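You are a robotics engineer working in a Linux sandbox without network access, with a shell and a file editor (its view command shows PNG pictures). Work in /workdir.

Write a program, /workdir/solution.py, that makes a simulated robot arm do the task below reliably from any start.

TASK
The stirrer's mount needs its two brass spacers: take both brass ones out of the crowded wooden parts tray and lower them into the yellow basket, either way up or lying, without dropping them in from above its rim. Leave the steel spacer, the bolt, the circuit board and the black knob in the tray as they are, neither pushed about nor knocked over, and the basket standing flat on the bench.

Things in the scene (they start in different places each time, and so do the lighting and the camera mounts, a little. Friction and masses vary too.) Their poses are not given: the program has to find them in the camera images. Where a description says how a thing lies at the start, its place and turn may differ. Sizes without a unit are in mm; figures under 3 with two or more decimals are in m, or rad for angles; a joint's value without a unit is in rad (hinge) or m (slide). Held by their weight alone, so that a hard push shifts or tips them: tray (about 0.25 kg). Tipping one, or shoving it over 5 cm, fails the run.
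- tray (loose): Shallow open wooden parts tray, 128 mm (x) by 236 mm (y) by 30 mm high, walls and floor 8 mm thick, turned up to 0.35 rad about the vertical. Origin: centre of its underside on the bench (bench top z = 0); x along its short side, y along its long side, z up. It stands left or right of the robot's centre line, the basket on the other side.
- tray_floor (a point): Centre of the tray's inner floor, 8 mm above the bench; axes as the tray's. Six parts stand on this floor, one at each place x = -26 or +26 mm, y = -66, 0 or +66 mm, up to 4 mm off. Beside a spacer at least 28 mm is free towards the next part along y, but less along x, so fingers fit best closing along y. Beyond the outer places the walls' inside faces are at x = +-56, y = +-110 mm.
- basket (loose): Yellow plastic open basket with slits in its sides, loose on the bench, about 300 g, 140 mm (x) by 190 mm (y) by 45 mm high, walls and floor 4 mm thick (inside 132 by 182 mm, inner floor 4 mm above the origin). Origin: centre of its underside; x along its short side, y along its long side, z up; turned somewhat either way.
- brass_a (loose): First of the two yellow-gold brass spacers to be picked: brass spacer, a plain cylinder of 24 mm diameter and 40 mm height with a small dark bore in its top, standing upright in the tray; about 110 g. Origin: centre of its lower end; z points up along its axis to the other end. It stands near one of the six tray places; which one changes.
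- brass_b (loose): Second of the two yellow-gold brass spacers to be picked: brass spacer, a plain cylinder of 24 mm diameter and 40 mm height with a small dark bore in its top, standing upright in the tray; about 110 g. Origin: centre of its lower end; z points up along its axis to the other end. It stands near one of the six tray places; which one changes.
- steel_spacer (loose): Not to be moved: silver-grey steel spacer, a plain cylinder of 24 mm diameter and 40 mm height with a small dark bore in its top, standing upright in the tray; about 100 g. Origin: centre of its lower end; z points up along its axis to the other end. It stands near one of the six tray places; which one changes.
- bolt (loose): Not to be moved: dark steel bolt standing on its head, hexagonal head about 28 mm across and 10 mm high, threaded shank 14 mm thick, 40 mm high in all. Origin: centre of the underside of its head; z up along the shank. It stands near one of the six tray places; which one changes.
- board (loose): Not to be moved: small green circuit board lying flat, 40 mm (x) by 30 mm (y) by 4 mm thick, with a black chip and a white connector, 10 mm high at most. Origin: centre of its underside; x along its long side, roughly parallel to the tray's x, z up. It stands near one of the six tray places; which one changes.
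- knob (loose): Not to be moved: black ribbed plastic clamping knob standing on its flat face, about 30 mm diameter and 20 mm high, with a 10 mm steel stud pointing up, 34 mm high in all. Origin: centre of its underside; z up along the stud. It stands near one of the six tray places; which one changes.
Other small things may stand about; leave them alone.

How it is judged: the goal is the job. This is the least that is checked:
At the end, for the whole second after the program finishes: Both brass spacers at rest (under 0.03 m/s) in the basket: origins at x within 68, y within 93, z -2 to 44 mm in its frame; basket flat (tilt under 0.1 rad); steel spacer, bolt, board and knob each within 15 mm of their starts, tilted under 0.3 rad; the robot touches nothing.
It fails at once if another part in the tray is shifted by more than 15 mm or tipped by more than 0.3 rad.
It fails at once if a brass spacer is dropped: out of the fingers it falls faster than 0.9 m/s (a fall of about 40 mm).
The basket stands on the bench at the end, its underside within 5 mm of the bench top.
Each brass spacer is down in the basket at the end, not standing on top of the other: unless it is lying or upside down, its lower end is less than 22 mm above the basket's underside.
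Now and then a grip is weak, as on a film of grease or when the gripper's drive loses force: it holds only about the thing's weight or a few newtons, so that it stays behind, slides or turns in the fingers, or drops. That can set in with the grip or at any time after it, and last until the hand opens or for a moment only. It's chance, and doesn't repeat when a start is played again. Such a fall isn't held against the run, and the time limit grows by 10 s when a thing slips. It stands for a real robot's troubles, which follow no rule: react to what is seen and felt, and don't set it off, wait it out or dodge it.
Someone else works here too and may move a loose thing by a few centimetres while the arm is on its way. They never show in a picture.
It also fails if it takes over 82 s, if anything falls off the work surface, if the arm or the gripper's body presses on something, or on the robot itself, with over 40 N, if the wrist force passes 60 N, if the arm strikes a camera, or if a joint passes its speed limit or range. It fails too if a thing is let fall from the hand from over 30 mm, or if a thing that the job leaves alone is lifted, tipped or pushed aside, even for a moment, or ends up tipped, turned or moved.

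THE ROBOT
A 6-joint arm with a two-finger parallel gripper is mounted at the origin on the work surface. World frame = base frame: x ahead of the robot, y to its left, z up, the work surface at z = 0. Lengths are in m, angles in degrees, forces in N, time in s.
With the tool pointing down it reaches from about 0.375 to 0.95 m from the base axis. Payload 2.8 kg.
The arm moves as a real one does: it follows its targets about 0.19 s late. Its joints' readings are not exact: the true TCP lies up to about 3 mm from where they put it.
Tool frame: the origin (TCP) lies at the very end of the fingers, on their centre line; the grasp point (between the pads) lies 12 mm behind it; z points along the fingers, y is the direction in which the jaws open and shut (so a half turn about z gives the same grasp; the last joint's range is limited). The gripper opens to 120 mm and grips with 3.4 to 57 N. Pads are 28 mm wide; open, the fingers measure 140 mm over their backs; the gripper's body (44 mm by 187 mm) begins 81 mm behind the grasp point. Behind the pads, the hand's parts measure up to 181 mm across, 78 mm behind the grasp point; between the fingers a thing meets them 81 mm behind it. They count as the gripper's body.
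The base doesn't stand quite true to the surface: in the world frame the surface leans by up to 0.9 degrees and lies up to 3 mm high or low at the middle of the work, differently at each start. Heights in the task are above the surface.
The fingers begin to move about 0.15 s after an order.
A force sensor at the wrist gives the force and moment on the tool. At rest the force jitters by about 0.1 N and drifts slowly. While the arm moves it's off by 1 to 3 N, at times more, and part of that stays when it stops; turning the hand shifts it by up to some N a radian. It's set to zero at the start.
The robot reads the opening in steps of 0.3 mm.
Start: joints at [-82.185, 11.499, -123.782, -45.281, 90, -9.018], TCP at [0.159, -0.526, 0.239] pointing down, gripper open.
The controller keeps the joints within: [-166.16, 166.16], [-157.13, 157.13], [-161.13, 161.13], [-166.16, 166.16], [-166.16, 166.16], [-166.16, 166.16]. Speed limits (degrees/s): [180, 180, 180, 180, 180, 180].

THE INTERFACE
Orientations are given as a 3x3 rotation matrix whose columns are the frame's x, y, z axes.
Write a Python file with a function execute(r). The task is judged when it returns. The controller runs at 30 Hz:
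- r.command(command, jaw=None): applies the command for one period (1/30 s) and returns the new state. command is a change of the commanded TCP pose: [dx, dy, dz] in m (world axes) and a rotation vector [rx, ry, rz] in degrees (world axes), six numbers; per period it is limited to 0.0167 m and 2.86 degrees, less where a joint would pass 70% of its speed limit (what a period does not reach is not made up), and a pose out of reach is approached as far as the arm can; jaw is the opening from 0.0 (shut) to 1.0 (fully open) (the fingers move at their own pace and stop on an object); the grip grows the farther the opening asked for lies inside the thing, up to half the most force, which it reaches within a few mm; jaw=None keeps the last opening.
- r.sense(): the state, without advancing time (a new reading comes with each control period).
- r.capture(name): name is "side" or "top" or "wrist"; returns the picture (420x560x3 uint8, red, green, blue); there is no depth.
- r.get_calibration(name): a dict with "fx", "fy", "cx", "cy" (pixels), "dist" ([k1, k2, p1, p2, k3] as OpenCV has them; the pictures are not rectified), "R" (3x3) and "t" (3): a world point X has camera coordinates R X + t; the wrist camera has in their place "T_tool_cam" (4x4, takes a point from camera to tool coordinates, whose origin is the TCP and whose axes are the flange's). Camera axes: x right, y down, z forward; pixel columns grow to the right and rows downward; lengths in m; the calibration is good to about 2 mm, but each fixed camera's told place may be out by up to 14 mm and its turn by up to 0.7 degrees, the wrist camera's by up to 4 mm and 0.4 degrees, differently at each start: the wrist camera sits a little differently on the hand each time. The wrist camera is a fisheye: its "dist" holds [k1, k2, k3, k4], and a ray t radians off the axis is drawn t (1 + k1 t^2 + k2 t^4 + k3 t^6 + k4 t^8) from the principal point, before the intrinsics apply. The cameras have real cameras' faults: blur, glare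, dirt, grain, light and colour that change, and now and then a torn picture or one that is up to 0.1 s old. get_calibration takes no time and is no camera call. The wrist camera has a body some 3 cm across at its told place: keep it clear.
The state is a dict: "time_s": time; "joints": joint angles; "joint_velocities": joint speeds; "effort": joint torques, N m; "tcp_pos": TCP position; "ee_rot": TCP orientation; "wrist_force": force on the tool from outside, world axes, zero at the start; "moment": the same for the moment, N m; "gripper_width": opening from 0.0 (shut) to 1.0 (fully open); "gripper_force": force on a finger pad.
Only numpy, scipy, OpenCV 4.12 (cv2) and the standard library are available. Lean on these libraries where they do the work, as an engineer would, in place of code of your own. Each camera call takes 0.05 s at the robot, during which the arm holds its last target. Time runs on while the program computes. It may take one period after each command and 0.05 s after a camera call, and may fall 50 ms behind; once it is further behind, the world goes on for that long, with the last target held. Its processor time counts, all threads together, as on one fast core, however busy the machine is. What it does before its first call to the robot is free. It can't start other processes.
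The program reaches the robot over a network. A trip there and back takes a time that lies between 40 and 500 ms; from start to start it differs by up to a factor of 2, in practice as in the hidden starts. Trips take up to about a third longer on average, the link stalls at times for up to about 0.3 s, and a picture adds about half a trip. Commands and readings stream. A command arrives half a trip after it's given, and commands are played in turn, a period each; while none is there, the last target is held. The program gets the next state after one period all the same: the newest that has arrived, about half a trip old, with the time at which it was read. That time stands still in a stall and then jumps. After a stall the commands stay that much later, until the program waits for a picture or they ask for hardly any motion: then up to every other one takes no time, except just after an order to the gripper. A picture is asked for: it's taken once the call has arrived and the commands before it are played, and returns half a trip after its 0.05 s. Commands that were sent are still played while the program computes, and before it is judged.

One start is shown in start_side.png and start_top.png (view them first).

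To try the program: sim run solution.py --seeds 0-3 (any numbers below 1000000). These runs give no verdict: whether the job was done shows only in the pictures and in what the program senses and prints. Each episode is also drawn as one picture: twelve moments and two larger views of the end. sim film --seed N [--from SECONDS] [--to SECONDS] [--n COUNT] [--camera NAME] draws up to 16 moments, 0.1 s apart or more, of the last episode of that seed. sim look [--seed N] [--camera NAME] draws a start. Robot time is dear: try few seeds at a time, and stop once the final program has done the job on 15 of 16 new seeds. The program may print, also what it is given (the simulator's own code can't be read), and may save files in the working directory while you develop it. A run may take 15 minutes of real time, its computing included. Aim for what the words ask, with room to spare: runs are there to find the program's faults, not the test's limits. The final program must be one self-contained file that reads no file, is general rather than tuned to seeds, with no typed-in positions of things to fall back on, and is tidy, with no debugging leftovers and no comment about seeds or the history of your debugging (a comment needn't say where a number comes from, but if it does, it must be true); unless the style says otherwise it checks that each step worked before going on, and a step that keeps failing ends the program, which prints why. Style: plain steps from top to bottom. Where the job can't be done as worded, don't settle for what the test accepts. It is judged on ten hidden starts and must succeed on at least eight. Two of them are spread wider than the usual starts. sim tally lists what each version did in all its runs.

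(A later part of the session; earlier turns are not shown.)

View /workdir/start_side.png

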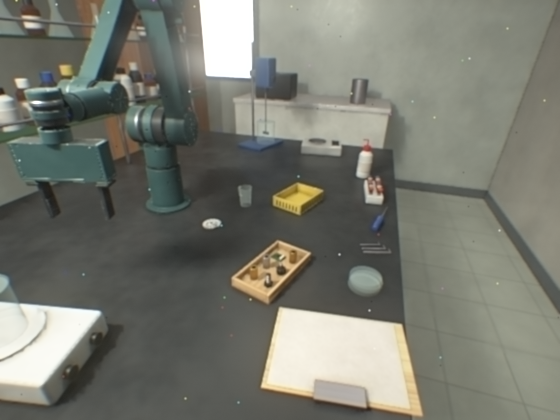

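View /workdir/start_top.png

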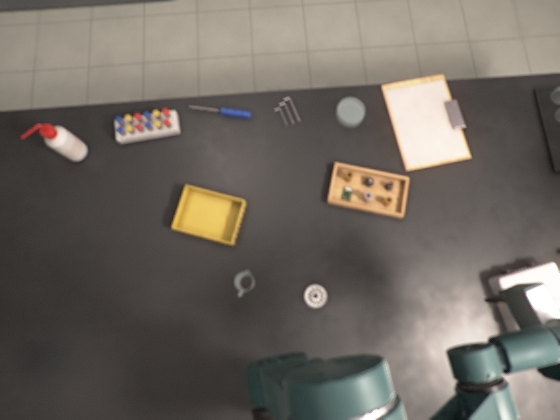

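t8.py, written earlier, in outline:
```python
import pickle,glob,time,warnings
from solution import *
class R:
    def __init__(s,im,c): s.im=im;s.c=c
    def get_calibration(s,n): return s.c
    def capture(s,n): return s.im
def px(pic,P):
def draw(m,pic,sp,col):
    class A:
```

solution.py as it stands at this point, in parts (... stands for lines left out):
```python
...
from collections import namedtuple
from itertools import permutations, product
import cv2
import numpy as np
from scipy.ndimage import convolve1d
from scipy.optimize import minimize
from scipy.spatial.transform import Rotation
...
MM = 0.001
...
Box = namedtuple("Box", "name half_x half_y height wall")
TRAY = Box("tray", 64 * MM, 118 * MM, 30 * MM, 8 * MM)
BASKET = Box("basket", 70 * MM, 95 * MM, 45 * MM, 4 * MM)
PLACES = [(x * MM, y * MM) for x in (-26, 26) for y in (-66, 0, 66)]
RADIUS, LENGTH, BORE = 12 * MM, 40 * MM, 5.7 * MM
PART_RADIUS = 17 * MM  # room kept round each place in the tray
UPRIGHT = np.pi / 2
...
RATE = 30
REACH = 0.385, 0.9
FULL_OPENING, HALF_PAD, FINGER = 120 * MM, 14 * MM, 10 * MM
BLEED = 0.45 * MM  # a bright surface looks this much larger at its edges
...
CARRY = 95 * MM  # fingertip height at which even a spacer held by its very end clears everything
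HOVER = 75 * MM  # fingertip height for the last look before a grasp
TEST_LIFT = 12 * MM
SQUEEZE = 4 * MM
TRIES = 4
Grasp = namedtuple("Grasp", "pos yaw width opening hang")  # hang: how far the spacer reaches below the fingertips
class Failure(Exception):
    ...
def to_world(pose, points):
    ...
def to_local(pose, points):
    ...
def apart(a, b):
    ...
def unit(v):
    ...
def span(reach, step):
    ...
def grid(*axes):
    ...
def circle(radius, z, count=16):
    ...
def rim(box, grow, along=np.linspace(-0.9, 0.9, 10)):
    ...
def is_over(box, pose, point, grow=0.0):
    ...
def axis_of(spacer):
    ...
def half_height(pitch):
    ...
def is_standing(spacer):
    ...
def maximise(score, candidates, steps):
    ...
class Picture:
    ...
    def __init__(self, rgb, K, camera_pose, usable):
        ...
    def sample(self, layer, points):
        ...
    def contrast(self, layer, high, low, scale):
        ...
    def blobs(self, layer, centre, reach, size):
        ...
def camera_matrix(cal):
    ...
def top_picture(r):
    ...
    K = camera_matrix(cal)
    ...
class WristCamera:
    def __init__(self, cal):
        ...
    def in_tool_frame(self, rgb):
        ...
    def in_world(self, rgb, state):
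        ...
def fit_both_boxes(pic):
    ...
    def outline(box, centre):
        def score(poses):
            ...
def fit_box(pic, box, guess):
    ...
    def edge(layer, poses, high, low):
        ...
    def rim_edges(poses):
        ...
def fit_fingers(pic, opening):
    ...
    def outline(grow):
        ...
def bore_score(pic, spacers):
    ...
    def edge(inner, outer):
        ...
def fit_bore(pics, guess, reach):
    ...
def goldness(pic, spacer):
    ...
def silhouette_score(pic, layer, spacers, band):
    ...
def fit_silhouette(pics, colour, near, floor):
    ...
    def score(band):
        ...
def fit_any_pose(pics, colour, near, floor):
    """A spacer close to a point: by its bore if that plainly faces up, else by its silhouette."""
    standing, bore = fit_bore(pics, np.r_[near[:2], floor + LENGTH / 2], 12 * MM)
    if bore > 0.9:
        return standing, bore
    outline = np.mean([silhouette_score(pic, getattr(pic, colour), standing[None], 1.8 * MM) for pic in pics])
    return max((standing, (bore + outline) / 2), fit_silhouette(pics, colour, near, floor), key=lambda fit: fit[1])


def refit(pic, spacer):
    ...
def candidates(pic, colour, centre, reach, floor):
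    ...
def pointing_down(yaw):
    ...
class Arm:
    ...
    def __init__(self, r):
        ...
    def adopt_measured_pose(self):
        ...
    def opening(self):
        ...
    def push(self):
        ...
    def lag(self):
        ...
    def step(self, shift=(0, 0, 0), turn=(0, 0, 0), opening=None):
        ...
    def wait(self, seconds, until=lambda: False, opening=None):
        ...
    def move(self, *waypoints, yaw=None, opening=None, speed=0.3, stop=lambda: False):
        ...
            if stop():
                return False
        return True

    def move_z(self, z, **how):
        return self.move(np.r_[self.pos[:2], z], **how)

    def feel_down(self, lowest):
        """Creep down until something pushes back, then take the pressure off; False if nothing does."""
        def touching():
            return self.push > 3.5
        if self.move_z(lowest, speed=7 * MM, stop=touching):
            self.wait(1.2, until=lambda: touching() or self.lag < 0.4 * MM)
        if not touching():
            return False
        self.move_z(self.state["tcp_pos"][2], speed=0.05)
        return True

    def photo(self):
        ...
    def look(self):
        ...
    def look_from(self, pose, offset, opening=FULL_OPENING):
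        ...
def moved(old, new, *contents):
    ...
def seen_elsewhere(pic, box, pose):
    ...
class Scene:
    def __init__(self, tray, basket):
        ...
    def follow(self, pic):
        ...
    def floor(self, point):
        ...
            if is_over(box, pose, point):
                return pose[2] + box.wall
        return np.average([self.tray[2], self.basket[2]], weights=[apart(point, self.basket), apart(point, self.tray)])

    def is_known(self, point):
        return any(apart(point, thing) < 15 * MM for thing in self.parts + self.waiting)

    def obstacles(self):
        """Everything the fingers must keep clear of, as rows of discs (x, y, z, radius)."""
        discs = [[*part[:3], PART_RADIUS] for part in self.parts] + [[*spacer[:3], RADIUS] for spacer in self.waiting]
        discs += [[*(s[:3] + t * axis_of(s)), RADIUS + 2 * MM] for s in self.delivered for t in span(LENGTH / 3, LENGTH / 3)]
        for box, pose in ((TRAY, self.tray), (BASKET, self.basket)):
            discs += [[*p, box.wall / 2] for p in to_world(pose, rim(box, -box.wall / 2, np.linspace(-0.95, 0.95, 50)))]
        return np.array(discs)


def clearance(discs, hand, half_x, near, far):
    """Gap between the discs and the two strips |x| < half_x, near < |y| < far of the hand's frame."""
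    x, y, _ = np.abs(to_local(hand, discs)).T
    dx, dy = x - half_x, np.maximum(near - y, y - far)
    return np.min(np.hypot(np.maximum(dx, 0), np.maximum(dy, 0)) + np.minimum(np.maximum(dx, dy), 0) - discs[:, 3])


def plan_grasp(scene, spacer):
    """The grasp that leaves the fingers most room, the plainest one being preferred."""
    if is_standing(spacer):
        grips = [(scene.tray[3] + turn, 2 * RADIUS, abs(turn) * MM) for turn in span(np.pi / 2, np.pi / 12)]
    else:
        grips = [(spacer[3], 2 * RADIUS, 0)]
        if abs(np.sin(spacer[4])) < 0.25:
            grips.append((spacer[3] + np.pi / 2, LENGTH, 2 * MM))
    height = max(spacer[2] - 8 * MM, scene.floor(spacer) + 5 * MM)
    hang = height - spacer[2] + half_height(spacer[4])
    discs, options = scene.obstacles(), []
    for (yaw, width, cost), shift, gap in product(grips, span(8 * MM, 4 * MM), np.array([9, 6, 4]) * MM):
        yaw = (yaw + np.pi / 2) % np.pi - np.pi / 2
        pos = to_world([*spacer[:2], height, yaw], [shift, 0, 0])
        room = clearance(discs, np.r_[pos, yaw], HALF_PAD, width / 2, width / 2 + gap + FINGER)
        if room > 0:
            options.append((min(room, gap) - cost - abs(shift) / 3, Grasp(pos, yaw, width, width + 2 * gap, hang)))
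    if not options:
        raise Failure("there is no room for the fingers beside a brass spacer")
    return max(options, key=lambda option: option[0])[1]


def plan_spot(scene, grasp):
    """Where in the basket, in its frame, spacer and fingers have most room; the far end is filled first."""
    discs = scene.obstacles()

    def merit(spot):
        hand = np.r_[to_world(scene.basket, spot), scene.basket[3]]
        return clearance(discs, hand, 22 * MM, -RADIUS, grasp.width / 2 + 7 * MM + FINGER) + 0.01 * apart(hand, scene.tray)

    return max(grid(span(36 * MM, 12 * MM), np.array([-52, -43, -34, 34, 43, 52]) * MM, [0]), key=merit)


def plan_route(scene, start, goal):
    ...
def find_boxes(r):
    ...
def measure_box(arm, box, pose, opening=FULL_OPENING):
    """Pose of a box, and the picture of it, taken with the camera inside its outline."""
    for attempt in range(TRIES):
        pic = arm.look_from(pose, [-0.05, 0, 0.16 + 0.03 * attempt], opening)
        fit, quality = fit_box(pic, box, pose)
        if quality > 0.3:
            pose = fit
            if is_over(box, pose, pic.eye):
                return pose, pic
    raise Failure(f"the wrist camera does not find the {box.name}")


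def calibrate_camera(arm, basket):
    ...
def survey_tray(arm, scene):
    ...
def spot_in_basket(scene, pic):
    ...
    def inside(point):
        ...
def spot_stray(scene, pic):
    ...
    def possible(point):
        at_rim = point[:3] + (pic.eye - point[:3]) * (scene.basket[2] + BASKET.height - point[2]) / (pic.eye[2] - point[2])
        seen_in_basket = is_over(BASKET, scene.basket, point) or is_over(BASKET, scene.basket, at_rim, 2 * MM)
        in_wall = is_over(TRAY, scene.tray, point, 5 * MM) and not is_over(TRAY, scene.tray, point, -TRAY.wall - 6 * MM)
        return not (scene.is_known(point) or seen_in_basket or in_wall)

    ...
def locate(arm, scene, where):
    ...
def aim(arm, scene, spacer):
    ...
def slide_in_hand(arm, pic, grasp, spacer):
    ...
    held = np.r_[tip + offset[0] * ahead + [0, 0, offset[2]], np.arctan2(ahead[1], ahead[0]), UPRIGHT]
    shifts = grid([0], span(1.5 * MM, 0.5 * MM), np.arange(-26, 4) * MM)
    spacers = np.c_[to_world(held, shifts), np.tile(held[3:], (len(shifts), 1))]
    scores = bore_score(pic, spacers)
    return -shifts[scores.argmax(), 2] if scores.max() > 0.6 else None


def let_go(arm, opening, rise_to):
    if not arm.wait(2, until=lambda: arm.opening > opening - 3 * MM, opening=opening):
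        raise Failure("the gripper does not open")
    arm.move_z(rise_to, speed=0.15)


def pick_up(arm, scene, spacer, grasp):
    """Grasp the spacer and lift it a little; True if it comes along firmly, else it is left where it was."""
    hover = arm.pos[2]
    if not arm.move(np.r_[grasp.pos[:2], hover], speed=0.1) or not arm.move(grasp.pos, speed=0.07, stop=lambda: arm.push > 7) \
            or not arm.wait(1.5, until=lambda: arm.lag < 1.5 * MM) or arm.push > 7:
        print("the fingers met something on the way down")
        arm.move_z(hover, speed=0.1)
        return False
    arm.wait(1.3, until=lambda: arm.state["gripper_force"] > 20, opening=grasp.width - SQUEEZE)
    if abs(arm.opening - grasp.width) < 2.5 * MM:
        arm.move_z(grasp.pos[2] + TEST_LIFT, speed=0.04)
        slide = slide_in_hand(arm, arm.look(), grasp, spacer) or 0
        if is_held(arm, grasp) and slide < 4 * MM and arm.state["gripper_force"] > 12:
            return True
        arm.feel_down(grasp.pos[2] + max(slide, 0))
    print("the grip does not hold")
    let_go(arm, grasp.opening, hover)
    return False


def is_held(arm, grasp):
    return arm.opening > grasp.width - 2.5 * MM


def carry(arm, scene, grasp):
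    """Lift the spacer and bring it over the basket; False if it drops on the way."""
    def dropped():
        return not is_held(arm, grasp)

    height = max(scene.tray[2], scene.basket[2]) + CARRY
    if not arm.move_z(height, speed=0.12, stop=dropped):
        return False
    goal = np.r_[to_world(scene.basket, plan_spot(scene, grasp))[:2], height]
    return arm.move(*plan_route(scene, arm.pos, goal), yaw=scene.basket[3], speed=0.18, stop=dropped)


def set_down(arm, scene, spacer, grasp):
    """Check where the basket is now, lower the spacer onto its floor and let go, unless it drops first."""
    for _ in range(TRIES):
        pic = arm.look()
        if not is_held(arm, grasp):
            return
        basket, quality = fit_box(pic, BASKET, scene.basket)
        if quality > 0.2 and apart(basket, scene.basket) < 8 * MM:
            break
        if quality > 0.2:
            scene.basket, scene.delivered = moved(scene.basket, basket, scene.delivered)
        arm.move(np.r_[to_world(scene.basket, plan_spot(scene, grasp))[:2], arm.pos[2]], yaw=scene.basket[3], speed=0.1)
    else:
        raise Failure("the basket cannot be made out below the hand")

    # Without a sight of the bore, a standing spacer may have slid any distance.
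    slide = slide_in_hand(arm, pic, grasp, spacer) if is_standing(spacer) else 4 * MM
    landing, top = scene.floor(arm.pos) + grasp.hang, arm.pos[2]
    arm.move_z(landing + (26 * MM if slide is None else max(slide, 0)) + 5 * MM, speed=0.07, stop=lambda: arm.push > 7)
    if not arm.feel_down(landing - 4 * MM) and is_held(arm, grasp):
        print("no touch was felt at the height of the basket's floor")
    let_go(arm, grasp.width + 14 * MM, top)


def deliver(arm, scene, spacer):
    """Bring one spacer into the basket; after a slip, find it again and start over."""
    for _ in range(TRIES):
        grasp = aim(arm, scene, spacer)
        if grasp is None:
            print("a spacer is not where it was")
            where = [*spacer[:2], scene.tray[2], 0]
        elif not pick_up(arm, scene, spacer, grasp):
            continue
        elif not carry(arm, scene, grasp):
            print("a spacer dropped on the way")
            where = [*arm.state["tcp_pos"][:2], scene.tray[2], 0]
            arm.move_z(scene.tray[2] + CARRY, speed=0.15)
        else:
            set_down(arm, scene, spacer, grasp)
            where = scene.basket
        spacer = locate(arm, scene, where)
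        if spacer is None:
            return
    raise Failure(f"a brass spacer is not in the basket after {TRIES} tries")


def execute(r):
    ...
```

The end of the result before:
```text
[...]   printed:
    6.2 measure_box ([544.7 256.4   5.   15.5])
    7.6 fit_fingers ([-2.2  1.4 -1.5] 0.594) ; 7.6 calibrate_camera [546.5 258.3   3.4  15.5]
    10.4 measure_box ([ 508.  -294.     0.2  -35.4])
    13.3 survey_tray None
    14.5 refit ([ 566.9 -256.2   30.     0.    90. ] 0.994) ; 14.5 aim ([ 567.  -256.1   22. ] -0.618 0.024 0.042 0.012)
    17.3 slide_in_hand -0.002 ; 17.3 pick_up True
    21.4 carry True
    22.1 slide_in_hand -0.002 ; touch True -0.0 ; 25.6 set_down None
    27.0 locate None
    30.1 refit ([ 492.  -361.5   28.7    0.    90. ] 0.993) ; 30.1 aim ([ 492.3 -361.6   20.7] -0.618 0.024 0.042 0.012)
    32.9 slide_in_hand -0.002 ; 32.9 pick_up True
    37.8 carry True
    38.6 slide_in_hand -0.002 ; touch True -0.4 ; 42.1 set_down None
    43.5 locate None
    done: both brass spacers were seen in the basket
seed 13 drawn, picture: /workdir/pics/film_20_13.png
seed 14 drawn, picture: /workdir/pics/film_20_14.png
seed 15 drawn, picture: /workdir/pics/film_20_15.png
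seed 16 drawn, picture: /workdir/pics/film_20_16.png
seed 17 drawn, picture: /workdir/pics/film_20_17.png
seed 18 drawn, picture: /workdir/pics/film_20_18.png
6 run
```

```bash
cd /workdir; cat > t9.py <<'E'
import pickle,glob,os
from solution import *
np.set_printoptions(precision=1,suppress=True,linewidth=170,legacy='1.25')
rows=[]
for f in sorted(glob.glob('data/r_*.pkl')):
    D=pickle.load(open(f,'rb'))
    P=[s for s in D['shots'] if s[1]=='pick_up']
    if len(P)>2:
        print(f)
        rows.append(np.hstack([cv2.resize(s[2][200:380,210:400,::-1],None,fx=3,fy=3) for s in P[:3]]))
        for s in P: print(s[3]['time_s'],s[3]['tcp_pos']*1e3,s[3]['gripper_force'],s[3]['gripper_width']*120,s[3]['wrist_force'])
        L=[l[3] for l in D['log'] if l[0]=='pick_up']
        print([(round(s['time_s'],1),round(s['tcp_pos'][2]*1e3,1),round(s['gripper_force'],1),round(s['gripper_width']*120,1),round(s['wrist_force'][2],1)) for s in L[::4] if s['gripper_width']<.3])
cv2.imwrite('m.png',np.vstack(rows))
from t8 import *
D=pickle.load(open('data/e_5797.pkl','rb'));S={s[1]:s for s in D['shots']}
(T,B),q=fit_both_boxes(top_picture(R(S['top'][2],D['cal']['top'])));cam=WristCamera(D['cal']['wrist'])
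cam.mount[:3,3]-=[.0006,.0007,.0048]
P={k:cam.in_world(v[2],v[3]) for k,v in S.items() if k!='top'}
B,qb=fit_box(P['b1'],BASKET,B);T,qt=fit_box(P['t0'],TRAY,T); sc=Scene(T,B)
class A:
    i=0
    def look_from(s,*a): s.i+=1; return P[['t0','t-1','t+1'][s.i-1]]
survey_tray(A(),sc); sp,q=spot_stray(sc,P['t-1']);print(sp*U,q)
m=cv2.remap(S['t-1'][2],*cam.maps,cv2.INTER_LINEAR)[...,::-1].copy();draw(m,P['t-1'],sp,(255,0,255));cv2.imwrite('m1.png',m)
E
python3 t9.py
```

View /workdir/m.png

View /workdir/m1.png

```text
data/r_45960.pkl
17.175 [ 556.6 -320.1   34.4] 28.475092151784338 23.312458361092606 [ 0.2  0.2 -1.3]
33.4417 [ 541.  -386.5   35. ] 4.026993289589882 23.88807461692205 [ 0.7 -0.2  0.3]
40.4833 [ 540.2 -386.6   34.9] 28.471746084687766 23.312458361092606 [ 0.5  0.3 -1.4]
[(16.2, 22.7, 28.5, 23.3, 0.7), (16.3, 22.7, 28.5, 23.3, 1.0), (16.5, 22.7, 28.5, 23.3, 0.7), (16.6, 26.5, 28.5, 23.3, -1.0), (16.7, 32.8, 28.5, 23.3, -1.1), (16.9, 34.8, 28.5, 23.3, -1.5), (17.0, 34.3, 28.5, 23.3, -1.3), (32.4, 23.1, 0.0, 32.2, 0.2), (32.5, 23.1, 28.5, 23.3, 0.9), (32.6, 23.1, 9.0, 23.6, 0.9), (32.8, 23.1, 4.0, 23.9, 0.3), (32.9, 27.0, 4.0, 23.9, -1.0), (33.0, 33.2, 4.0, 23.9, 0.3), (33.1, 35.5, 4.0, 23.9, -0.1), (33.3, 35.3, 4.0, 23.9, -0.0), (33.5, 35.0, 4.0, 23.9, 0.5), (33.7, 34.9, 4.0, 23.9, 0.5), (33.8, 34.9, 4.0, 23.9, 0.4), (33.9, 34.9, 4.0, 23.9, 0.4), (34.1, 34.7, 4.0, 23.9, 0.8), (34.2, 31.9, 4.0, 23.9, -0.1), (34.3, 30.3, 4.0, 23.9, 1.5), (34.5, 28.9, 4.0, 23.9, 0.6), (34.6, 28.2, 4.0, 23.9, 0.6), (34.7, 28.1, 4.0, 23.9, 0.5), (34.9, 28.1, 4.0, 23.9, 0.6), (34.9, 28.1, 4.0, 23.9, 0.6), (35.1, 28.1, 4.0, 23.9, -0.3), (35.3, 28.2, 4.0, 23.9, -0.1), (35.4, 28.4, 4.0, 23.9, -0.3), (35.5, 28.4, 4.0, 23.9, -0.2), (35.7, 28.5, 4.0, 23.9, -0.2), (35.8, 28.6, 0.0, 27.1, 0.2), (39.4, 23.1, 0.0, 34.2, 0.2), (39.5, 23.1, 28.5, 23.3, 0.8), (39.6, 23.0, 28.5, 23.3, 1.3), (39.8, 23.1, 28.5, 23.3, 1.2), (39.9, 25.5, 28.5, 23.3, -2.6), (39.9, 25.5, 28.5, 23.3, -2.6), (40.2, 35.4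, 28.5, 23.3, -1.4), (40.3, 34.8, 28.5, 23.3, -1.6)]
data/r_49849.pkl
16.375 [520.1 190.8  35.6] 3.285101428627968 23.88807461692205 [ 0.2 -0.1  0.3]
23.425 [519.3 190.2  35.5] 28.469739380889223 23.312458361092606 [ 0.1 -0.1 -0.8]
39.175 [523.9 255.8  35.9] 28.470484205536195 23.312458361092606 [ 0.1  0.  -1. ]
[(15.3, 23.8, 0.0, 25.0, 0.0), (15.4, 23.8, 28.5, 23.3, 1.1), (15.6, 23.7, 5.4, 23.9, 0.6), (15.7, 24.3, 3.3, 23.9, -1.0), (15.8, 29.8, 3.3, 23.9, -0.5), (16.0, 35.2, 3.3, 23.9, -0.5), (16.1, 35.7, 3.3, 23.9, 0.0), (16.4, 35.6, 3.3, 23.9, 0.4), (16.5, 35.5, 3.3, 23.9, 0.5), (16.7, 35.5, 3.3, 23.9, 0.5), (16.8, 35.5, 3.3, 23.9, 0.5), (16.9, 35.5, 3.3, 23.9, 0.8), (17.1, 33.5, 3.3, 23.9, 0.2), (17.2, 31.8, 3.3, 23.9, 0.1), (17.4, 30.3, 3.3, 23.9, 0.4), (17.5, 29.3, 3.3, 23.9, 0.5), (17.6, 28.9, 3.3, 23.9, 0.6), (17.7, 28.8, 3.3, 23.9, 0.4), (17.9, 29.0, 3.3, 23.9, 0.1), (18.0, 29.2, 3.3, 23.9, -0.1), (18.1, 29.2, 3.3, 23.9, -0.1), (18.3, 29.3, 3.3, 23.9, -0.0), (18.4, 29.3, 3.3, 23.9, -0.1), (18.5, 29.3, 3.3, 23.9, -0.1), (18.7, 29.6, 3.3, 23.9, 0.4), (18.8, 29.6, 0.0, 33.4, 0.2), (22.4, 23.7, 28.5, 23.3, 0.9), (22.5, 23.7, 28.5, 23.3, 1.5), (22.7, 23.7, 28.5, 23.3, 1.3), (22.8, 25.2, 28.5, 23.3, -1.5), (22.9, 31.7, 28.5, 23.3, -1.1), (23.1, 35.7, 28.5, 23.3, -1.1), (23.2, 35.5, 28.5, 23.3, -0.2), (38.1, 24.2, 0.0, 26.2, 0.4), (38.2, 24.1, 28.5, 23.3, 1.2), (38.4, 24.1, 28.5, 23.3, 1.5), (38.5, 24.6, 28.5, 23.3, -1.5), (38.6, 30.4, 28.5, 23.3, -1.8), (38.8, 35.6, 28.5, 23.3, -1.0), (38.9, 35.9, 28.5, 23.3, -0.5)]
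[525.7 -20.2  24.9  83.3  60.6] 0.8480367660522461
```

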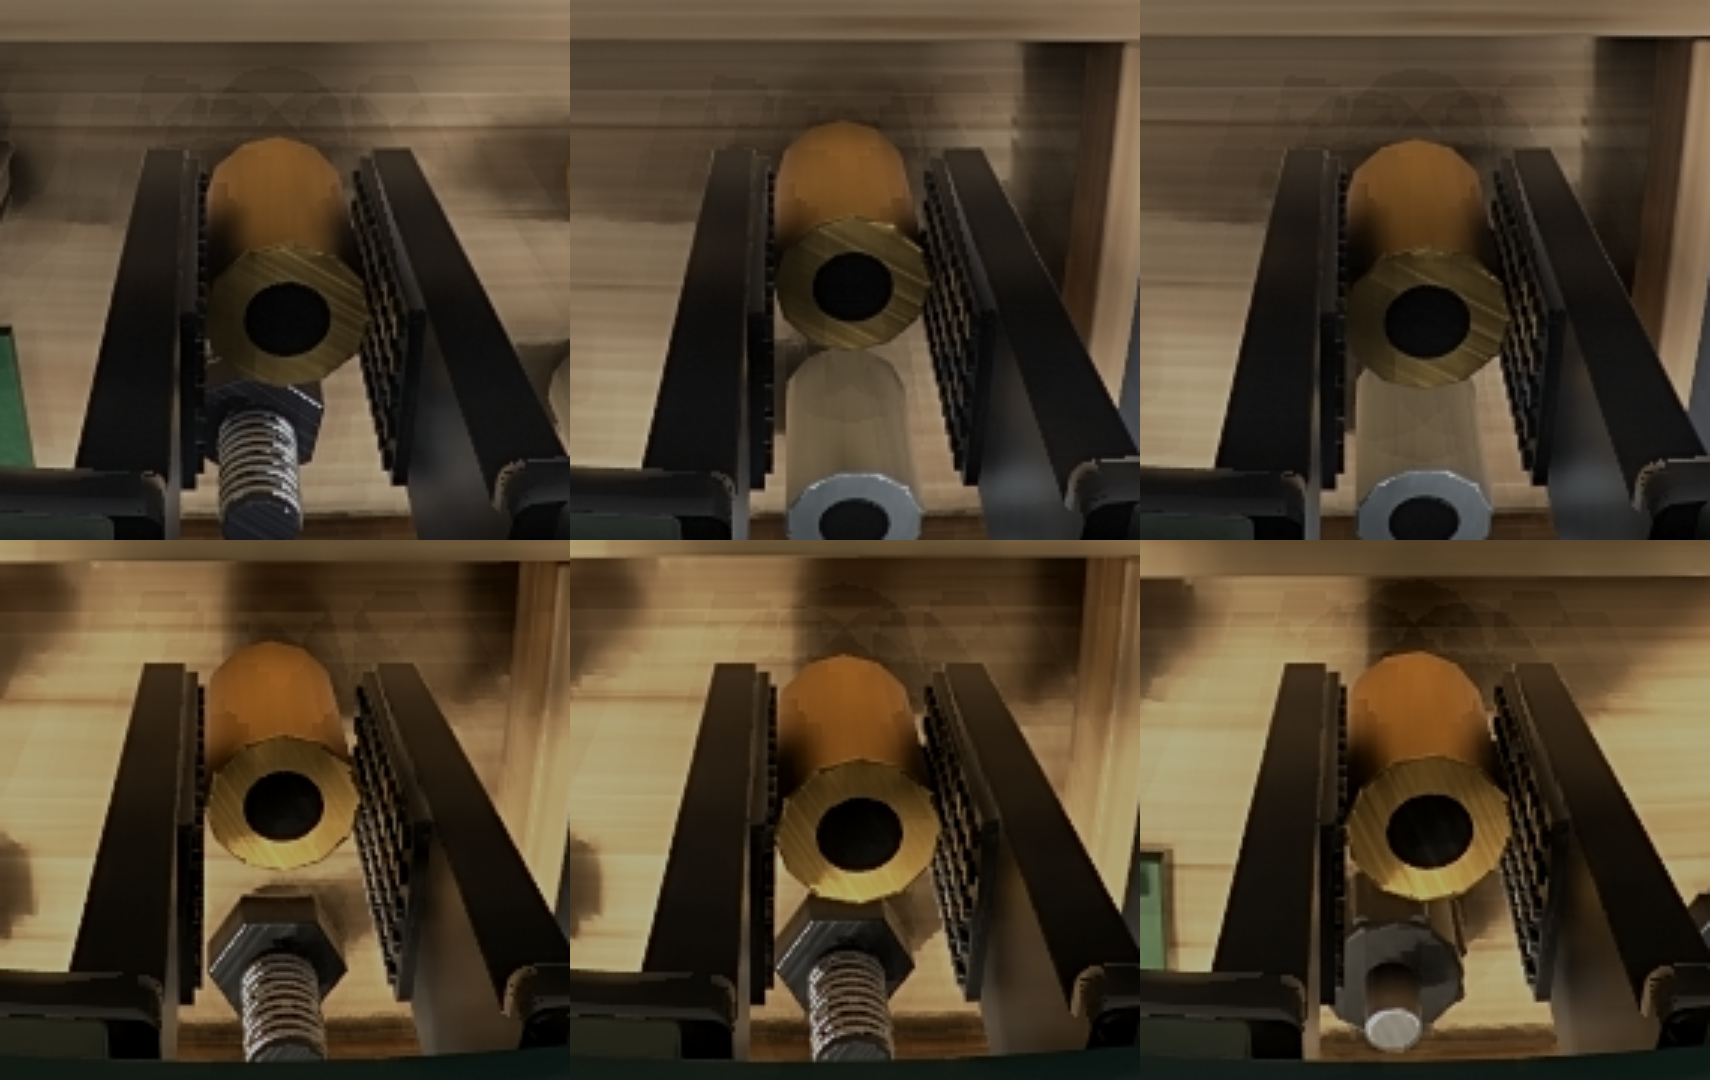

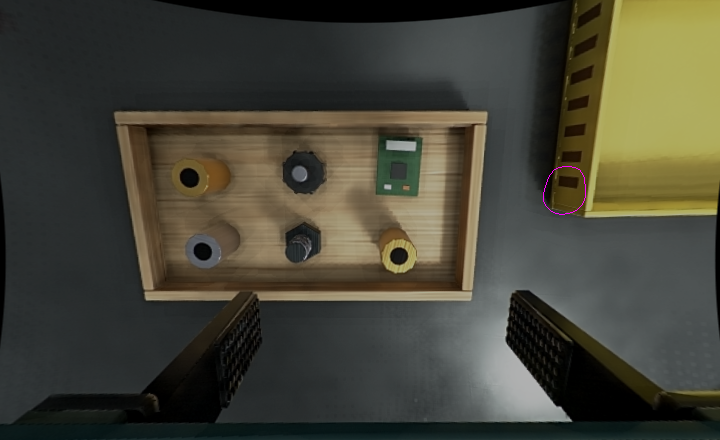

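```bash
cd /workdir; python3 - <<'E'
s=open('solution.py').read()
def rep(a,b):
    global s
    assert s.count(a)==1,a
    s=s.replace(a,b)
rep('''        at_rim = point[:3] + (pic.eye - point[:3]) * (scene.basket[2] + BASKET.height - point[2]) / (pic.eye[2] - point[2])
        seen_in_basket = is_over(BASKET, scene.basket, point) or is_over(BASKET, scene.basket, at_rim, 2 * MM)
''','''        ray = (pic.eye - point[:3]) / (pic.eye[2] - point[2])
        heights = scene.basket[2] + np.linspace(0, BASKET.height, 4)
        seen_in_basket = any(is_over(BASKET, scene.basket, point[:3] + (z - point[2]) * ray, 3 * MM) for z in heights)
''')
open('solution.py','w').write(s)
E
cat > inj.py <<'E'
exec(open('/workdir/wrap.py').read())
def INJECT(s):
    if not hasattr(s,'n'):
        s.n=0; s.when=int(np.random.default_rng(int(abs(s.D['cal']['top']['t'][0])*1e7)).uniform(8,85))
    if s.tag=='carry':
        s.n+=1
        if s.n==s.when: s.force=9; print('INJECT',s.when,s.sense()['tcp_pos']*1e3)
E
sim run inj.py --seeds 19-21
```

```text
seed 19: ran (30.82 s, 1.88 s of it while the program computed)
  peaks (forces smoothed over 0.04 s; joint_speed as a share of its limit): {'wrist_N': 1.8, 'joint_speed': 0.3}
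  printed:
    6.5 measure_box ([557.8 208.6   0.8 -14.6])
    7.9 fit_fingers ([-1.1 -1.5  1.7] 0.594) ; 7.9 calibrate_camera [558.5 206.9   2.5 -14.6]
    10.1 measure_box ([444.2 -89.2  -0.9 -11.4])
    12.9 survey_tray None
    14.0 refit ([430.3 -18.   27.1   0.   90. ] 0.999) ; 14.0 aim ([430.6 -18.   19.1] -0.198 0.024 0.042 0.012)
    17.0 slide_in_hand 0.007 ; touch False -4.1 ; the grip does not hold
    19.4 pick_up False
    20.4 refit ([430.8 -18.6  27.1   0.   90. ] 0.999) ; 20.4 aim ([430.8 -18.3  19.1] -0.198 0.024 0.042 0.012)
    23.2 slide_in_hand -0.001 ; 23.2 pick_up True
    INJECT 25 [430.9 -18.   87.4]
    24.6 carry False
    a spacer dropped on the way
    26.9 spot_stray ([421.    7.5  28.3 300.5  43.3] 0.886) ; 29.5 locate [420.9   7.4  28.4 293.9  25.4]
    stopped: there is no room for the fingers beside a brass spacer
seed 20: ran (65.7 s, 3.84 s of it while the program computed)
  peaks (forces smoothed over 0.04 s; joint_speed as a share of its limit): {'wrist_N': 9.09, 'joint_speed': 0.35}; upsets: ['basket was moved 26 mm at 3.0 s']
  printed:
    6.1 measure_box ([491.5 224.3  -1.3  30.2])
    7.4 fit_fingers ([ 0.2  0.9 -0.3] 0.718) ; 7.4 calibrate_camera [490.9 224.9  -1.6  30.2]
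    9.8 measure_box ([ 474.6 -132.2    1.2    0. ])
    12.6 survey_tray None
    13.9 refit ([497.6 -68.6  28.4   0.   90. ] 0.999) ; 13.9 aim ([497.5 -68.3  20.4] 0.000 0.024 0.042 0.012)
    16.8 slide_in_hand -0.000 ; 16.8 pick_up True
    INJECT 32 [497.3 -67.9  95.7]
    18.4 carry False
    a spacer dropped on the way
    20.6 spot_stray ([284.6 -90.9  20.3   0.   90. ] 0.970) ; 26.6 spot_stray ([278.2 -94.7  20.3   0.   90. ] 0.953) ; 32.7 spot_stray ([488.8 -76.8  21.2  93.8  -7.6] 0.714) ; 35.9 locate [488.1 -76.   21.9  91.1  -1.7]
    37.2 refit ([489.  -76.6  21.9  93.2  -1.7] 0.903) ; 37.2 aim ([488.6 -76.3  14.2] 0.018 0.040 0.048 0.005)
    40.1 slide_in_hand None ; 40.1 pick_up True
    43.1 carry True
    touch True 0.0 ; 48.1 set_down None
    49.8 locate None
    52.1 refit ([ 500.2 -197.9   29.2    0.    90. ] 0.999) ; 52.1 aim ([ 500.9 -197.8   21.2] 0.000 0.024 0.042 0.012)
    55.0 slide_in_hand -0.003 ; 55.0 pick_up True
    58.4 carry True
    59.1 slide_in_hand -0.003 ; touch True -0.7 ; 62.8 set_down None
    64.3 locate None
    done: both brass spacers were seen in the basket
seed 21: ran (54.33 s, 2.76 s of it while the program computed)
  peaks (forces smoothed over 0.04 s; joint_speed as a share of its limit): {'wrist_N': 7.88, 'joint_speed': 0.34}
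  printed:
    5.4 measure_box ([ 617.4 -134.9    1.8  -15.6])
    6.7 fit_fingers ([1.4 1.2 0.3] 0.718) ; 6.7 calibrate_camera [ 616.3 -133.3    2.   -15.6]
    9.1 measure_box ([463.6 112.1   2.1 -13.2])
    11.8 survey_tray None
    13.2 refit ([502.1 173.8  27.4   0.   90. ] 1.000) ; 13.2 aim ([502.4 174.1  19.4] -0.230 0.024 0.042 0.012)
    16.1 slide_in_hand -0.001 ; 16.1 pick_up True
    INJECT 52 [562.1 114.5  97.3]
    18.4 carry False
    a spacer dropped on the way
    20.7 spot_stray ([565.3   4.6  14.1  80.4   1.4] 0.987) ; 23.2 locate [565.5   5.4  17.   83.3 -11.7]
    25.6 refit ([565.5   5.1  17.   79.7 -11.7] 0.997) ; 25.6 aim ([565.5   5.3   9. ] 1.454 0.024 0.042 0.008)
    28.4 slide_in_hand None ; 28.4 pick_up True
    31.2 carry True
    touch True -0.2 ; 36.1 set_down None
    37.6 locate None
    39.7 refit ([451.7 187.2  27.8   0.   90. ] 1.000) ; 39.7 aim ([451.7 187.4  19.8] -0.230 0.024 0.042 0.012)
    42.5 slide_in_hand -0.001 ; 42.5 pick_up True
    46.5 carry True
    47.3 slide_in_hand -0.001 ; touch True -2.6 ; 51.2 set_down None
    52.9 locate None
    done: both brass spacers were seen in the basket
seed 19 drawn, picture: /workdir/pics/film_23_19.png
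seed 20 drawn, picture: /workdir/pics/film_23_20.png
seed 21 drawn, picture: /workdir/pics/film_23_21.png
3 run
```

```bash
cd /workdir; cat > t10.py <<'E'
import pickle,glob,os,sys,cv2,numpy as np
rows=[]
for f in sorted(glob.glob('data/r_*.pkl'),key=os.path.getmtime)[-int(sys.argv[1]):]:
    D=pickle.load(open(f,'rb'))
    L=[s[2][...,::-1] for s in D['shots'] if s[1]=='locate']
    L=L[:2]+L[-2:]; L+=[L[0]*0]*(4-len(L)); rows.append(np.hstack([l[:340,50:510] for l in L]))
cv2.imwrite('m.png',np.vstack(rows))
E
python3 t10.py 3; sim film --seed 19 --from 23.6 --to 25.1 --n 16 --camera wrist
```

View /workdir/m.png

```text
picture: /workdir/pics/part_0_19.png
```

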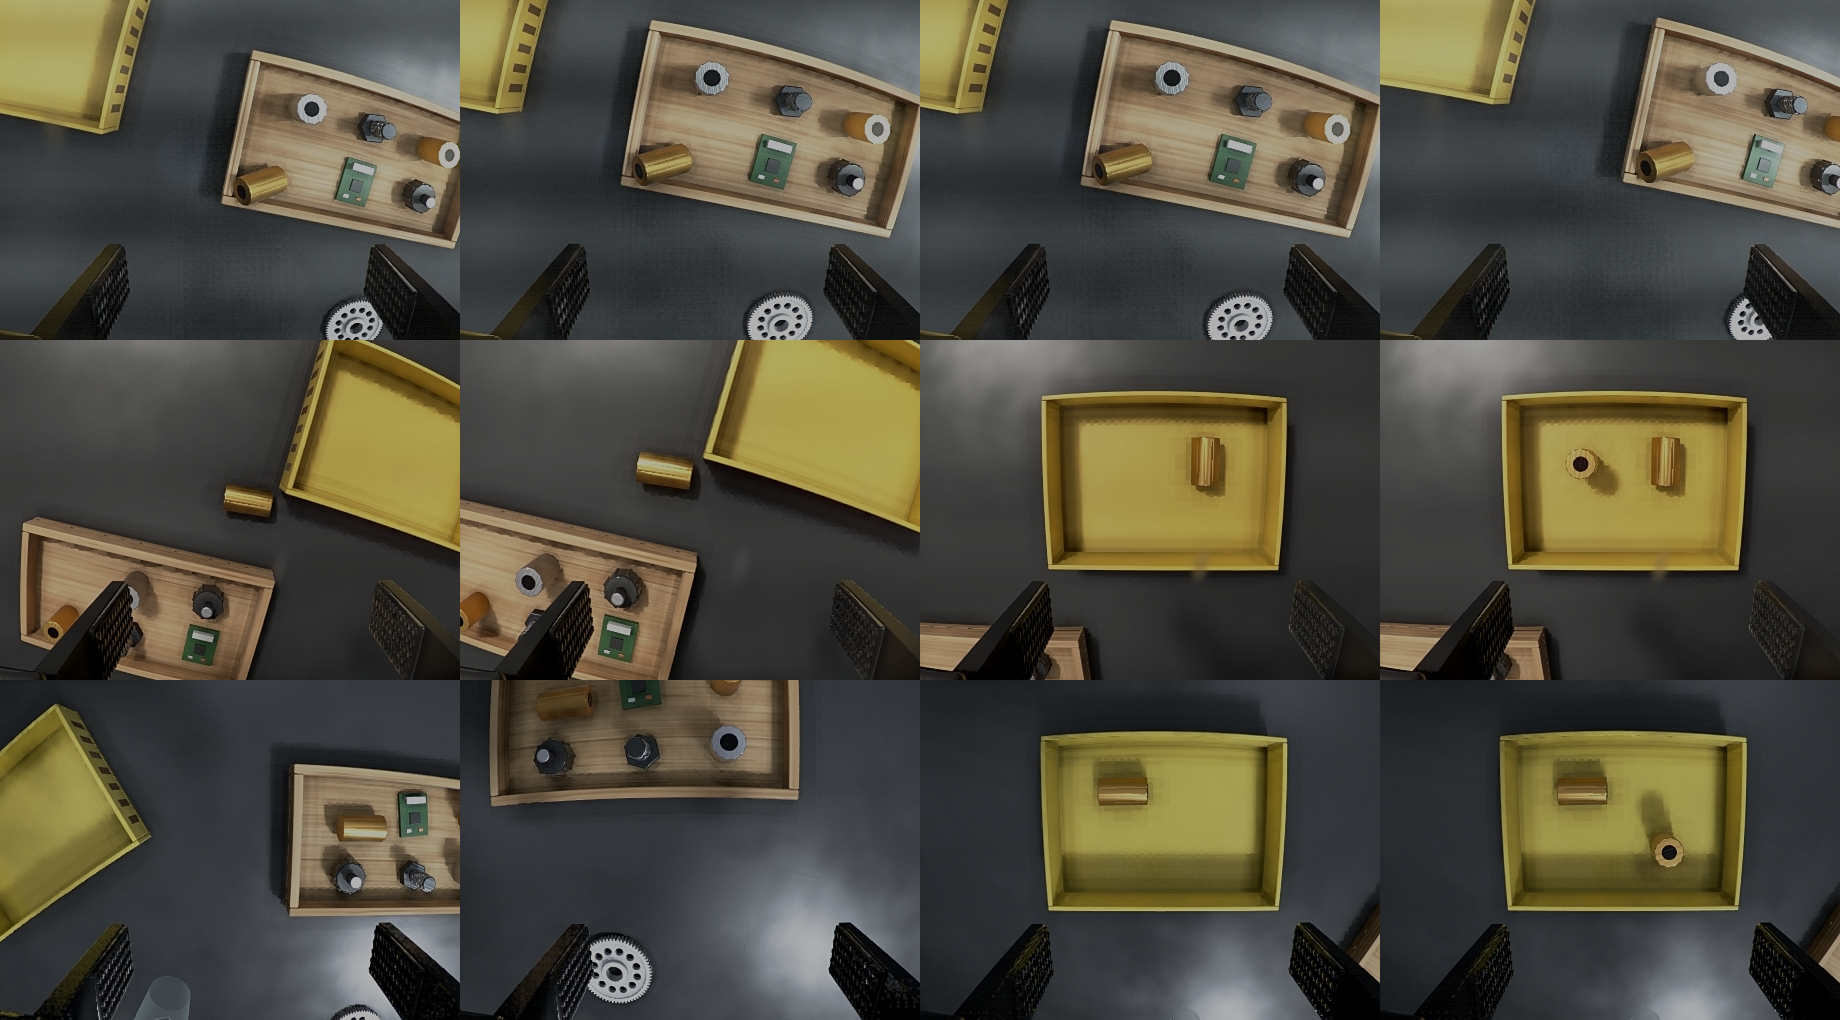

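```bash
cd /workdir; python3 - <<'E'
s=open('solution.py').read()
def rep(a,b):
    global s
    assert s.count(a)==1,a
    s=s.replace(a,b)
def between(a,b,new):
    global s
    i=s.index(a); j=s.index(b,i); s=s[:i]+new+s[j:]
rep('''    if bore > 0.9:
''','''    if colour == "gold":  # outside the basket, other things have holes too
        bore *= np.clip(np.mean([goldness(pic, standing) for pic in pics]) / 0.12, 0, 1)
    if bore > 0.9:
''')
between("    def feel_down","    def photo",'''    def descend(self, z, speed, stop):
        """Go down to z; if `stop` comes first, take back the motion that is still under way and return False."""
        if self.move_z(z, speed=speed, stop=stop) and self.wait(1.5, until=lambda: stop() or self.lag < MM) and not stop():
            return True
        self.move_z(self.state["tcp_pos"][2], speed=0.1)
        return False

    def feel_down(self, lowest):
        """Creep down until something keeps pushing back, then take the pressure off; False if nothing does."""
        def touching():
            return self.push > 3.5

        for _ in range(TRIES):
            arrived = self.move_z(lowest, speed=7 * MM, stop=touching)
            if arrived:
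                self.wait(1.2, until=lambda: touching() or self.lag < 0.4 * MM)
            self.wait(0.07)
            if touching():
                self.move_z(self.state["tcp_pos"][2], speed=0.05)
                return True
            if arrived:
                return False
        raise Failure("the force reading is too unsteady to feel for the floor")

''')
between("    def obstacles","def clearance",'''    def obstacles(self):
        """Everything the fingers must keep clear of, as rows of discs (x, y, z of the top, radius)."""
        top = np.array([0, 0, LENGTH / 2])
        discs = [[*part + top, PART_RADIUS] for part in self.parts]
        discs += [[*spacer[:3] + top, RADIUS] for spacer in self.waiting]
        discs += [[*spacer[:3] + top + t * axis_of(spacer), RADIUS + 2 * MM]
                  for spacer in self.delivered for t in span(LENGTH / 3, LENGTH / 3)]
        for box, pose in ((TRAY, self.tray), (BASKET, self.basket)):
            discs += [[*p, box.wall / 2] for p in to_world(pose, rim(box, -box.wall / 2, np.linspace(-0.95, 0.95, 50)))]
        return np.array(discs)


''')
between("def plan_grasp","def plan_spot",'''def plan_grasp(scene, spacer):
    """The grasp that leaves the fingers most room, the plainest one being preferred."""
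    # Ways to grip, as (point between the fingertips, yaw, width of the spacer there, cost).
    low = np.r_[spacer[:2], max(spacer[2] - 8 * MM, scene.floor(spacer) + 5 * MM)]
    yaws = scene.tray[3] + span(np.pi / 2, np.pi / 12) if is_standing(spacer) else [spacer[3]]
    grips = [(low, yaw, 2 * RADIUS, abs(yaw - np.median(yaws)) * MM) for yaw in yaws]
    if abs(np.sin(spacer[4])) < 0.25:  # lying: by its two ends
        grips.append((low, spacer[3] + np.pi / 2, LENGTH, 2 * MM))
    upper_end = spacer[:3] + np.sign(np.sin(spacer[4])) * axis_of(spacer) * LENGTH / 2
    high = np.r_[(spacer[:2] + upper_end[:2]) / 2, scene.tray[2] + TRAY.height + 2 * MM]
    if upper_end[2] > high[2]:  # leaning or standing: by the end that shows above the tray's wall
        grips += [(high, yaw, 2 * RADIUS, 8 * MM) for yaw in yaws]

    discs, options = scene.obstacles(), []
    for (point, yaw, width, cost), shift, gap in product(grips, span(8 * MM, 4 * MM), np.array([9, 6, 4, 2.5]) * MM):
        yaw = (yaw + np.pi / 2) % np.pi - np.pi / 2
        pos = to_world([*point, yaw], [shift, 0, 0])
        room = clearance(discs[discs[:, 2] > pos[2]], np.r_[pos, yaw], HALF_PAD, width / 2, width / 2 + gap + FINGER)
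        if room > 0:
            hang = pos[2] - spacer[2] + half_height(spacer[4])
            options.append((min(room, gap) - cost - abs(shift) / 3, Grasp(pos, yaw, width, width + 2 * gap, hang)))
    if not options:
        raise Failure("there is no room for the fingers beside a brass spacer")
    return max(options, key=lambda option: option[0])[1]


''')
rep('''        if quality > 0.3:
            pose = fit
            if is_over(box, pose, pic.eye):
                return pose, pic
''','''        if quality > 0.3:
            if is_over(box, fit, pic.eye) and apart(fit, pose) < 50 * MM:
                return fit, pic
            pose = fit
''')
between("def let_go","def carry",'''def is_held(arm, grasp):
    return abs(arm.opening - grasp.width) < 2.5 * MM


def let_go(arm, opening, rise_to):
    if not arm.wait(2, until=lambda: arm.opening > opening - 2 * MM, opening=opening):
        raise Failure("the gripper does not open")
    arm.move_z(rise_to, speed=0.15)


def pick_up(arm, spacer, grasp):
    """Grasp the spacer and lift it a little; True if it comes along firmly, else it is left where it was."""
    hover = arm.pos[2]
    arm.move(np.r_[grasp.pos[:2], hover], speed=0.1)
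    if not arm.descend(grasp.pos[2], 0.05, stop=lambda: arm.push > 6):
        print("the fingers met something on the way down")
        arm.move_z(hover, speed=0.1)
        return False
    arm.wait(1.3, until=lambda: arm.state["gripper_force"] > 20, opening=grasp.width - SQUEEZE)
    if is_held(arm, grasp):
        arm.move_z(grasp.pos[2] + TEST_LIFT, speed=0.04)
        pic = arm.look()
        slide = max(slide_in_hand(arm, pic, grasp, spacer) or 0, 0) if is_standing(spacer) else 0
        if is_held(arm, grasp):
            if slide < 4 * MM and arm.state["gripper_force"] > 12:
                return True
            arm.feel_down(grasp.pos[2] + min(slide, TEST_LIFT))
    print("the grip does not hold")
    let_go(arm, grasp.opening, hover)
    return False


''')
rep("pick_up(arm, scene, spacer, grasp):\n            continue","pick_up(arm, spacer, grasp):\n            continue")
between("    # Without a sight of the bore","def deliver",'''    slide = slide_in_hand(arm, pic, grasp, spacer) if is_standing(spacer) else 4 * MM
    if slide is None:  # its bore is not in sight, so it may have slid any distance
        slide = LENGTH - grasp.hang
    landing, top = scene.floor(arm.pos) + grasp.hang, arm.pos[2]
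    arm.descend(landing + max(slide, 0) + 5 * MM, 0.035, stop=lambda: arm.push > 5 or not is_held(arm, grasp))
    if not is_held(arm, grasp):
        print("a spacer dropped while it was being lowered")
    elif not arm.feel_down(landing - 5 * MM):
        print("no touch was felt at the height of the basket's floor")
    let_go(arm, grasp.width + 14 * MM, top)


''')
rep('''    if not arm.move_z(height, speed=0.12, stop=dropped):
        return False
    goal = np.r_[to_world(scene.basket, plan_spot(scene, grasp))[:2], height]
    return arm.move(*plan_route(scene, arm.pos, goal), yaw=scene.basket[3], speed=0.18, stop=dropped)
''','''    goal = np.r_[to_world(scene.basket, plan_spot(scene, grasp))[:2], height]
    route = plan_route(scene, np.r_[arm.pos[:2], height], goal)
    return arm.move_z(height, speed=0.12, stop=dropped) and arm.move(*route, yaw=scene.basket[3], speed=0.18, stop=dropped)
''')
open('solution.py','w').write(s)
E
cat > inj2.py <<'E'
exec(open('/workdir/wrap.py').read())
def INJECT(s):
    if not hasattr(s,'n'): s.n=0
    if s.tag=='set_down' and not s.n and s.sense()['tcp_pos'][2]<.075:
        s.n=1; s.force=5; print('INJECT',s.sense()['tcp_pos']*1e3)
E
sim run inj.py --seeds 19; sim run inj.py --seeds 22-23;  sim run inj2.py --seeds 0
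```

```text
seed 19: ran (40.02 s, 1.92 s of it while the program computed)
  peaks (forces smoothed over 0.04 s; joint_speed as a share of its limit): {'wrist_N': 1.73, 'joint_speed': 0.31}
  printed:
    6.3 measure_box ([557.9 208.7   1.  -14.6])
    7.6 fit_fingers ([-1.  -1.5  1.6] 0.577) ; 7.6 calibrate_camera [558.5 206.9   2.7 -14.6]
    9.9 measure_box ([444.2 -89.3  -1.  -11.4])
    12.8 survey_tray None
    14.0 refit ([430.3 -18.   27.    0.   90. ] 0.999) ; 14.0 aim ([430.5 -18.   19. ] -0.198 0.024 0.042 0.012)
    17.3 slide_in_hand -0.001 ; 17.3 pick_up True
    INJECT 25 [430.6 -18.   86.7]
    18.4 carry False
    a spacer dropped on the way
    20.5 spot_stray ([421.5   6.2  19.  111.8   5. ] 0.819) ; 23.0 locate [421.6   9.5  28.2 298.3  30.1]
    25.0 refit ([421.8   7.3  28.2 292.8  30.1] 0.892) ; 25.0 aim ([425.8   0.7  31. ] -1.078 0.024 0.042 0.023)
    the grip does not hold
    28.0 pick_up False
    29.0 refit ([421.6   7.8  28.2 292.2  30.1] 0.908) ; 29.0 aim ([425.7   1.   31. ] -1.078 0.024 0.042 0.023)
    the grip does not hold
    32.7 pick_up False
    33.7 refit ([422.1   5.9  28.2 296.1  30.1] 0.883) ; 34.9 refit ([422.    6.   28.2 294.9  30.1] 0.905) ; 34.9 aim ([425.8  -1.8  31. ] -1.116 0.024 0.042 0.023)
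    the grip does not hold
    38.7 pick_up False
    stopped: a brass spacer is not in the basket after 4 tries
seed 19 drawn, picture: /workdir/pics/film_24_19.png
1 run
seed 22: ran (56.47 s, 1.8 s of it while the program computed)
  peaks (forces smoothed over 0.04 s; joint_speed as a share of its limit): {'wrist_N': 12.43, 'joint_speed': 0.28}
  printed:
    6.4 measure_box ([590.6 213.7  -4.8  34.2])
    7.7 fit_fingers ([-1.2  1.4  2.2] 0.771) ; 7.7 calibrate_camera [590.8 215.6  -2.6  34.2]
    10.5 measure_box ([ 585.8 -266.2   -0.6    5.4])
    13.2 survey_tray None
    14.5 refit ([ 605.9 -196.7   25.8    0.    90. ] 1.000) ; 14.5 aim ([ 605.7 -196.5   17.8] 0.094 0.024 0.042 0.012)
    17.6 slide_in_hand -0.002 ; 17.6 pick_up True
    INJECT 58 [599.8 -82.5  94.4]
    19.9 carry False
    a spacer dropped on the way
    21.9 spot_stray ([595.9  -1.5  18.3   0.   90. ] 1.000) ; 24.2 locate [595.9  -0.9  17.5   0.   90. ]
    25.6 refit ([595.3  -1.5  17.5   0.   90. ] 1.000) ; 25.6 aim ([595.6  -1.2   9.5] 0.094 0.024 0.042 0.012)
    28.8 slide_in_hand -0.002 ; 28.8 pick_up True
    31.3 carry True
    32.1 slide_in_hand -0.002 ; touch True 3.2 ; 36.6 set_down None
    38.1 locate None
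    40.7 refit ([ 558.1 -270.8   26.9    0.    90. ] 1.000) ; 40.7 aim ([ 558.1 -270.7   18.9] 0.094 0.024 0.042 0.012)
    43.8 slide_in_hand -0.002 ; 43.8 pick_up True
    47.7 carry True
    48.4 slide_in_hand -0.001 ; touch True 0.5 ; 53.7 set_down None
    55.1 locate None
    done: both brass spacers were seen in the basket
seed 23: ran (24.5 s, 1.41 s of it while the program computed)
  peaks (forces smoothed over 0.04 s; joint_speed as a share of its limit): {'wrist_N': 2.79, 'joint_speed': 0.22}; upsets: ['basket was moved 27 mm at 2.1 s']
  printed:
    5.4 measure_box ([ 653.3 -172.     6.4  -25.1])
    6.8 fit_fingers ([-0.8  1.1 -2.8] 0.637) ; 6.8 calibrate_camera [ 654.5 -171.3    3.5  -25.1]
    8.9 measure_box ([613.5  97.8   0.6 -16.3])
    11.7 survey_tray None
    13.3 refit ([659.8 156.5  27.8   0.   90. ] 1.000) ; 13.3 aim ([660.1 156.7  19.8] -0.284 0.024 0.042 0.012)
    16.5 slide_in_hand -0.002 ; 16.5 pick_up True
    INJECT 47 [700.2 124.1 100. ]
    18.3 carry False
    a spacer dropped on the way
    20.4 spot_stray ([680.6  13.2  13.6  70.   19.8] 0.928) ; 23.2 locate [681.1  14.6  19.5  71.8  37.1]
    stopped: there is no room for the fingers beside a brass spacer
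seed 22 drawn, picture: /workdir/pics/film_26_22.png
seed 23 drawn, picture: /workdir/pics/film_26_23.png
2 run
seed 0: ran (68.27 s, 8.11 s of it while the program computed)
  peaks (forces smoothed over 0.04 s; joint_speed as a share of its limit): {'wrist_N': 9.21, 'joint_speed': 0.38}
  printed:
    5.3 measure_box ([ 541.8 -184.6    1.2   19.6])
    6.7 fit_fingers ([-1.9  2.1 -0.9] 0.465) ; 6.7 calibrate_camera [ 542.9 -182.     0.3   19.6]
    9.0 measure_box ([583.4 124.5   2.2 -21.6])
    13.4 survey_tray None
    14.8 refit ([537.   72.4  28.9   0.   90. ] 0.993) ; 14.8 aim ([537.6  72.5  20.9] -0.377 0.024 0.042 0.012)
    18.0 slide_in_hand -0.003 ; 18.0 pick_up True
    20.7 carry True
    21.4 slide_in_hand -0.003 ; INJECT [ 542.4 -217.8   74.6]
    a spacer dropped while it was being lowered
    24.1 set_down None
    26.0 spot_stray ([577.4  24.8  22.2 160.5   9.7] 0.361) ; 28.2 spot_stray ([581.2  31.2  30.2   0.   90. ] 0.427) ; 30.4 spot_stray ([638.2 148.6  31.4 291.1  56.1] 0.548) ; 32.9 spot_stray ([ 429.7 -274.6   12.8  134.8    2.7] 0.041) ; 35.4 spot_stray ([587.4  24.7  22.2  78.1   8.3] 0.336) ; 37.8 locate None
    40.6 refit ([582.8 192.7  30.7   0.   90. ] 0.980) ; 40.6 aim ([582.9 193.1  22.7] -0.377 0.024 0.042 0.012)
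    43.8 slide_in_hand 0.001 ; 43.8 pick_up True
    47.7 carry True
    48.5 slide_in_hand 0.001 ; touch True 0.1 ; 53.7 set_down None
    55.5 spot_stray ([577.9  24.5  22.2 159.8  10. ] 0.371) ; 57.6 spot_stray ([581.7  31.4  30.2   0.   90. ] 0.427) ; 59.6 spot_stray ([ 768.5 -389.3   22.2  135.1   42. ] 0.075) ; 61.9 spot_stray ([ 293.  -148.1   22.2   -3.5   45.1] 0.053) ; 64.5 spot_stray ([588.3  24.2  22.2  81.    8. ] 0.333) ; 66.9 locate None
    done: both brass spacers were seen in the basket
seed 0 drawn, picture: /workdir/pics/film_27_0.png
1 run
```

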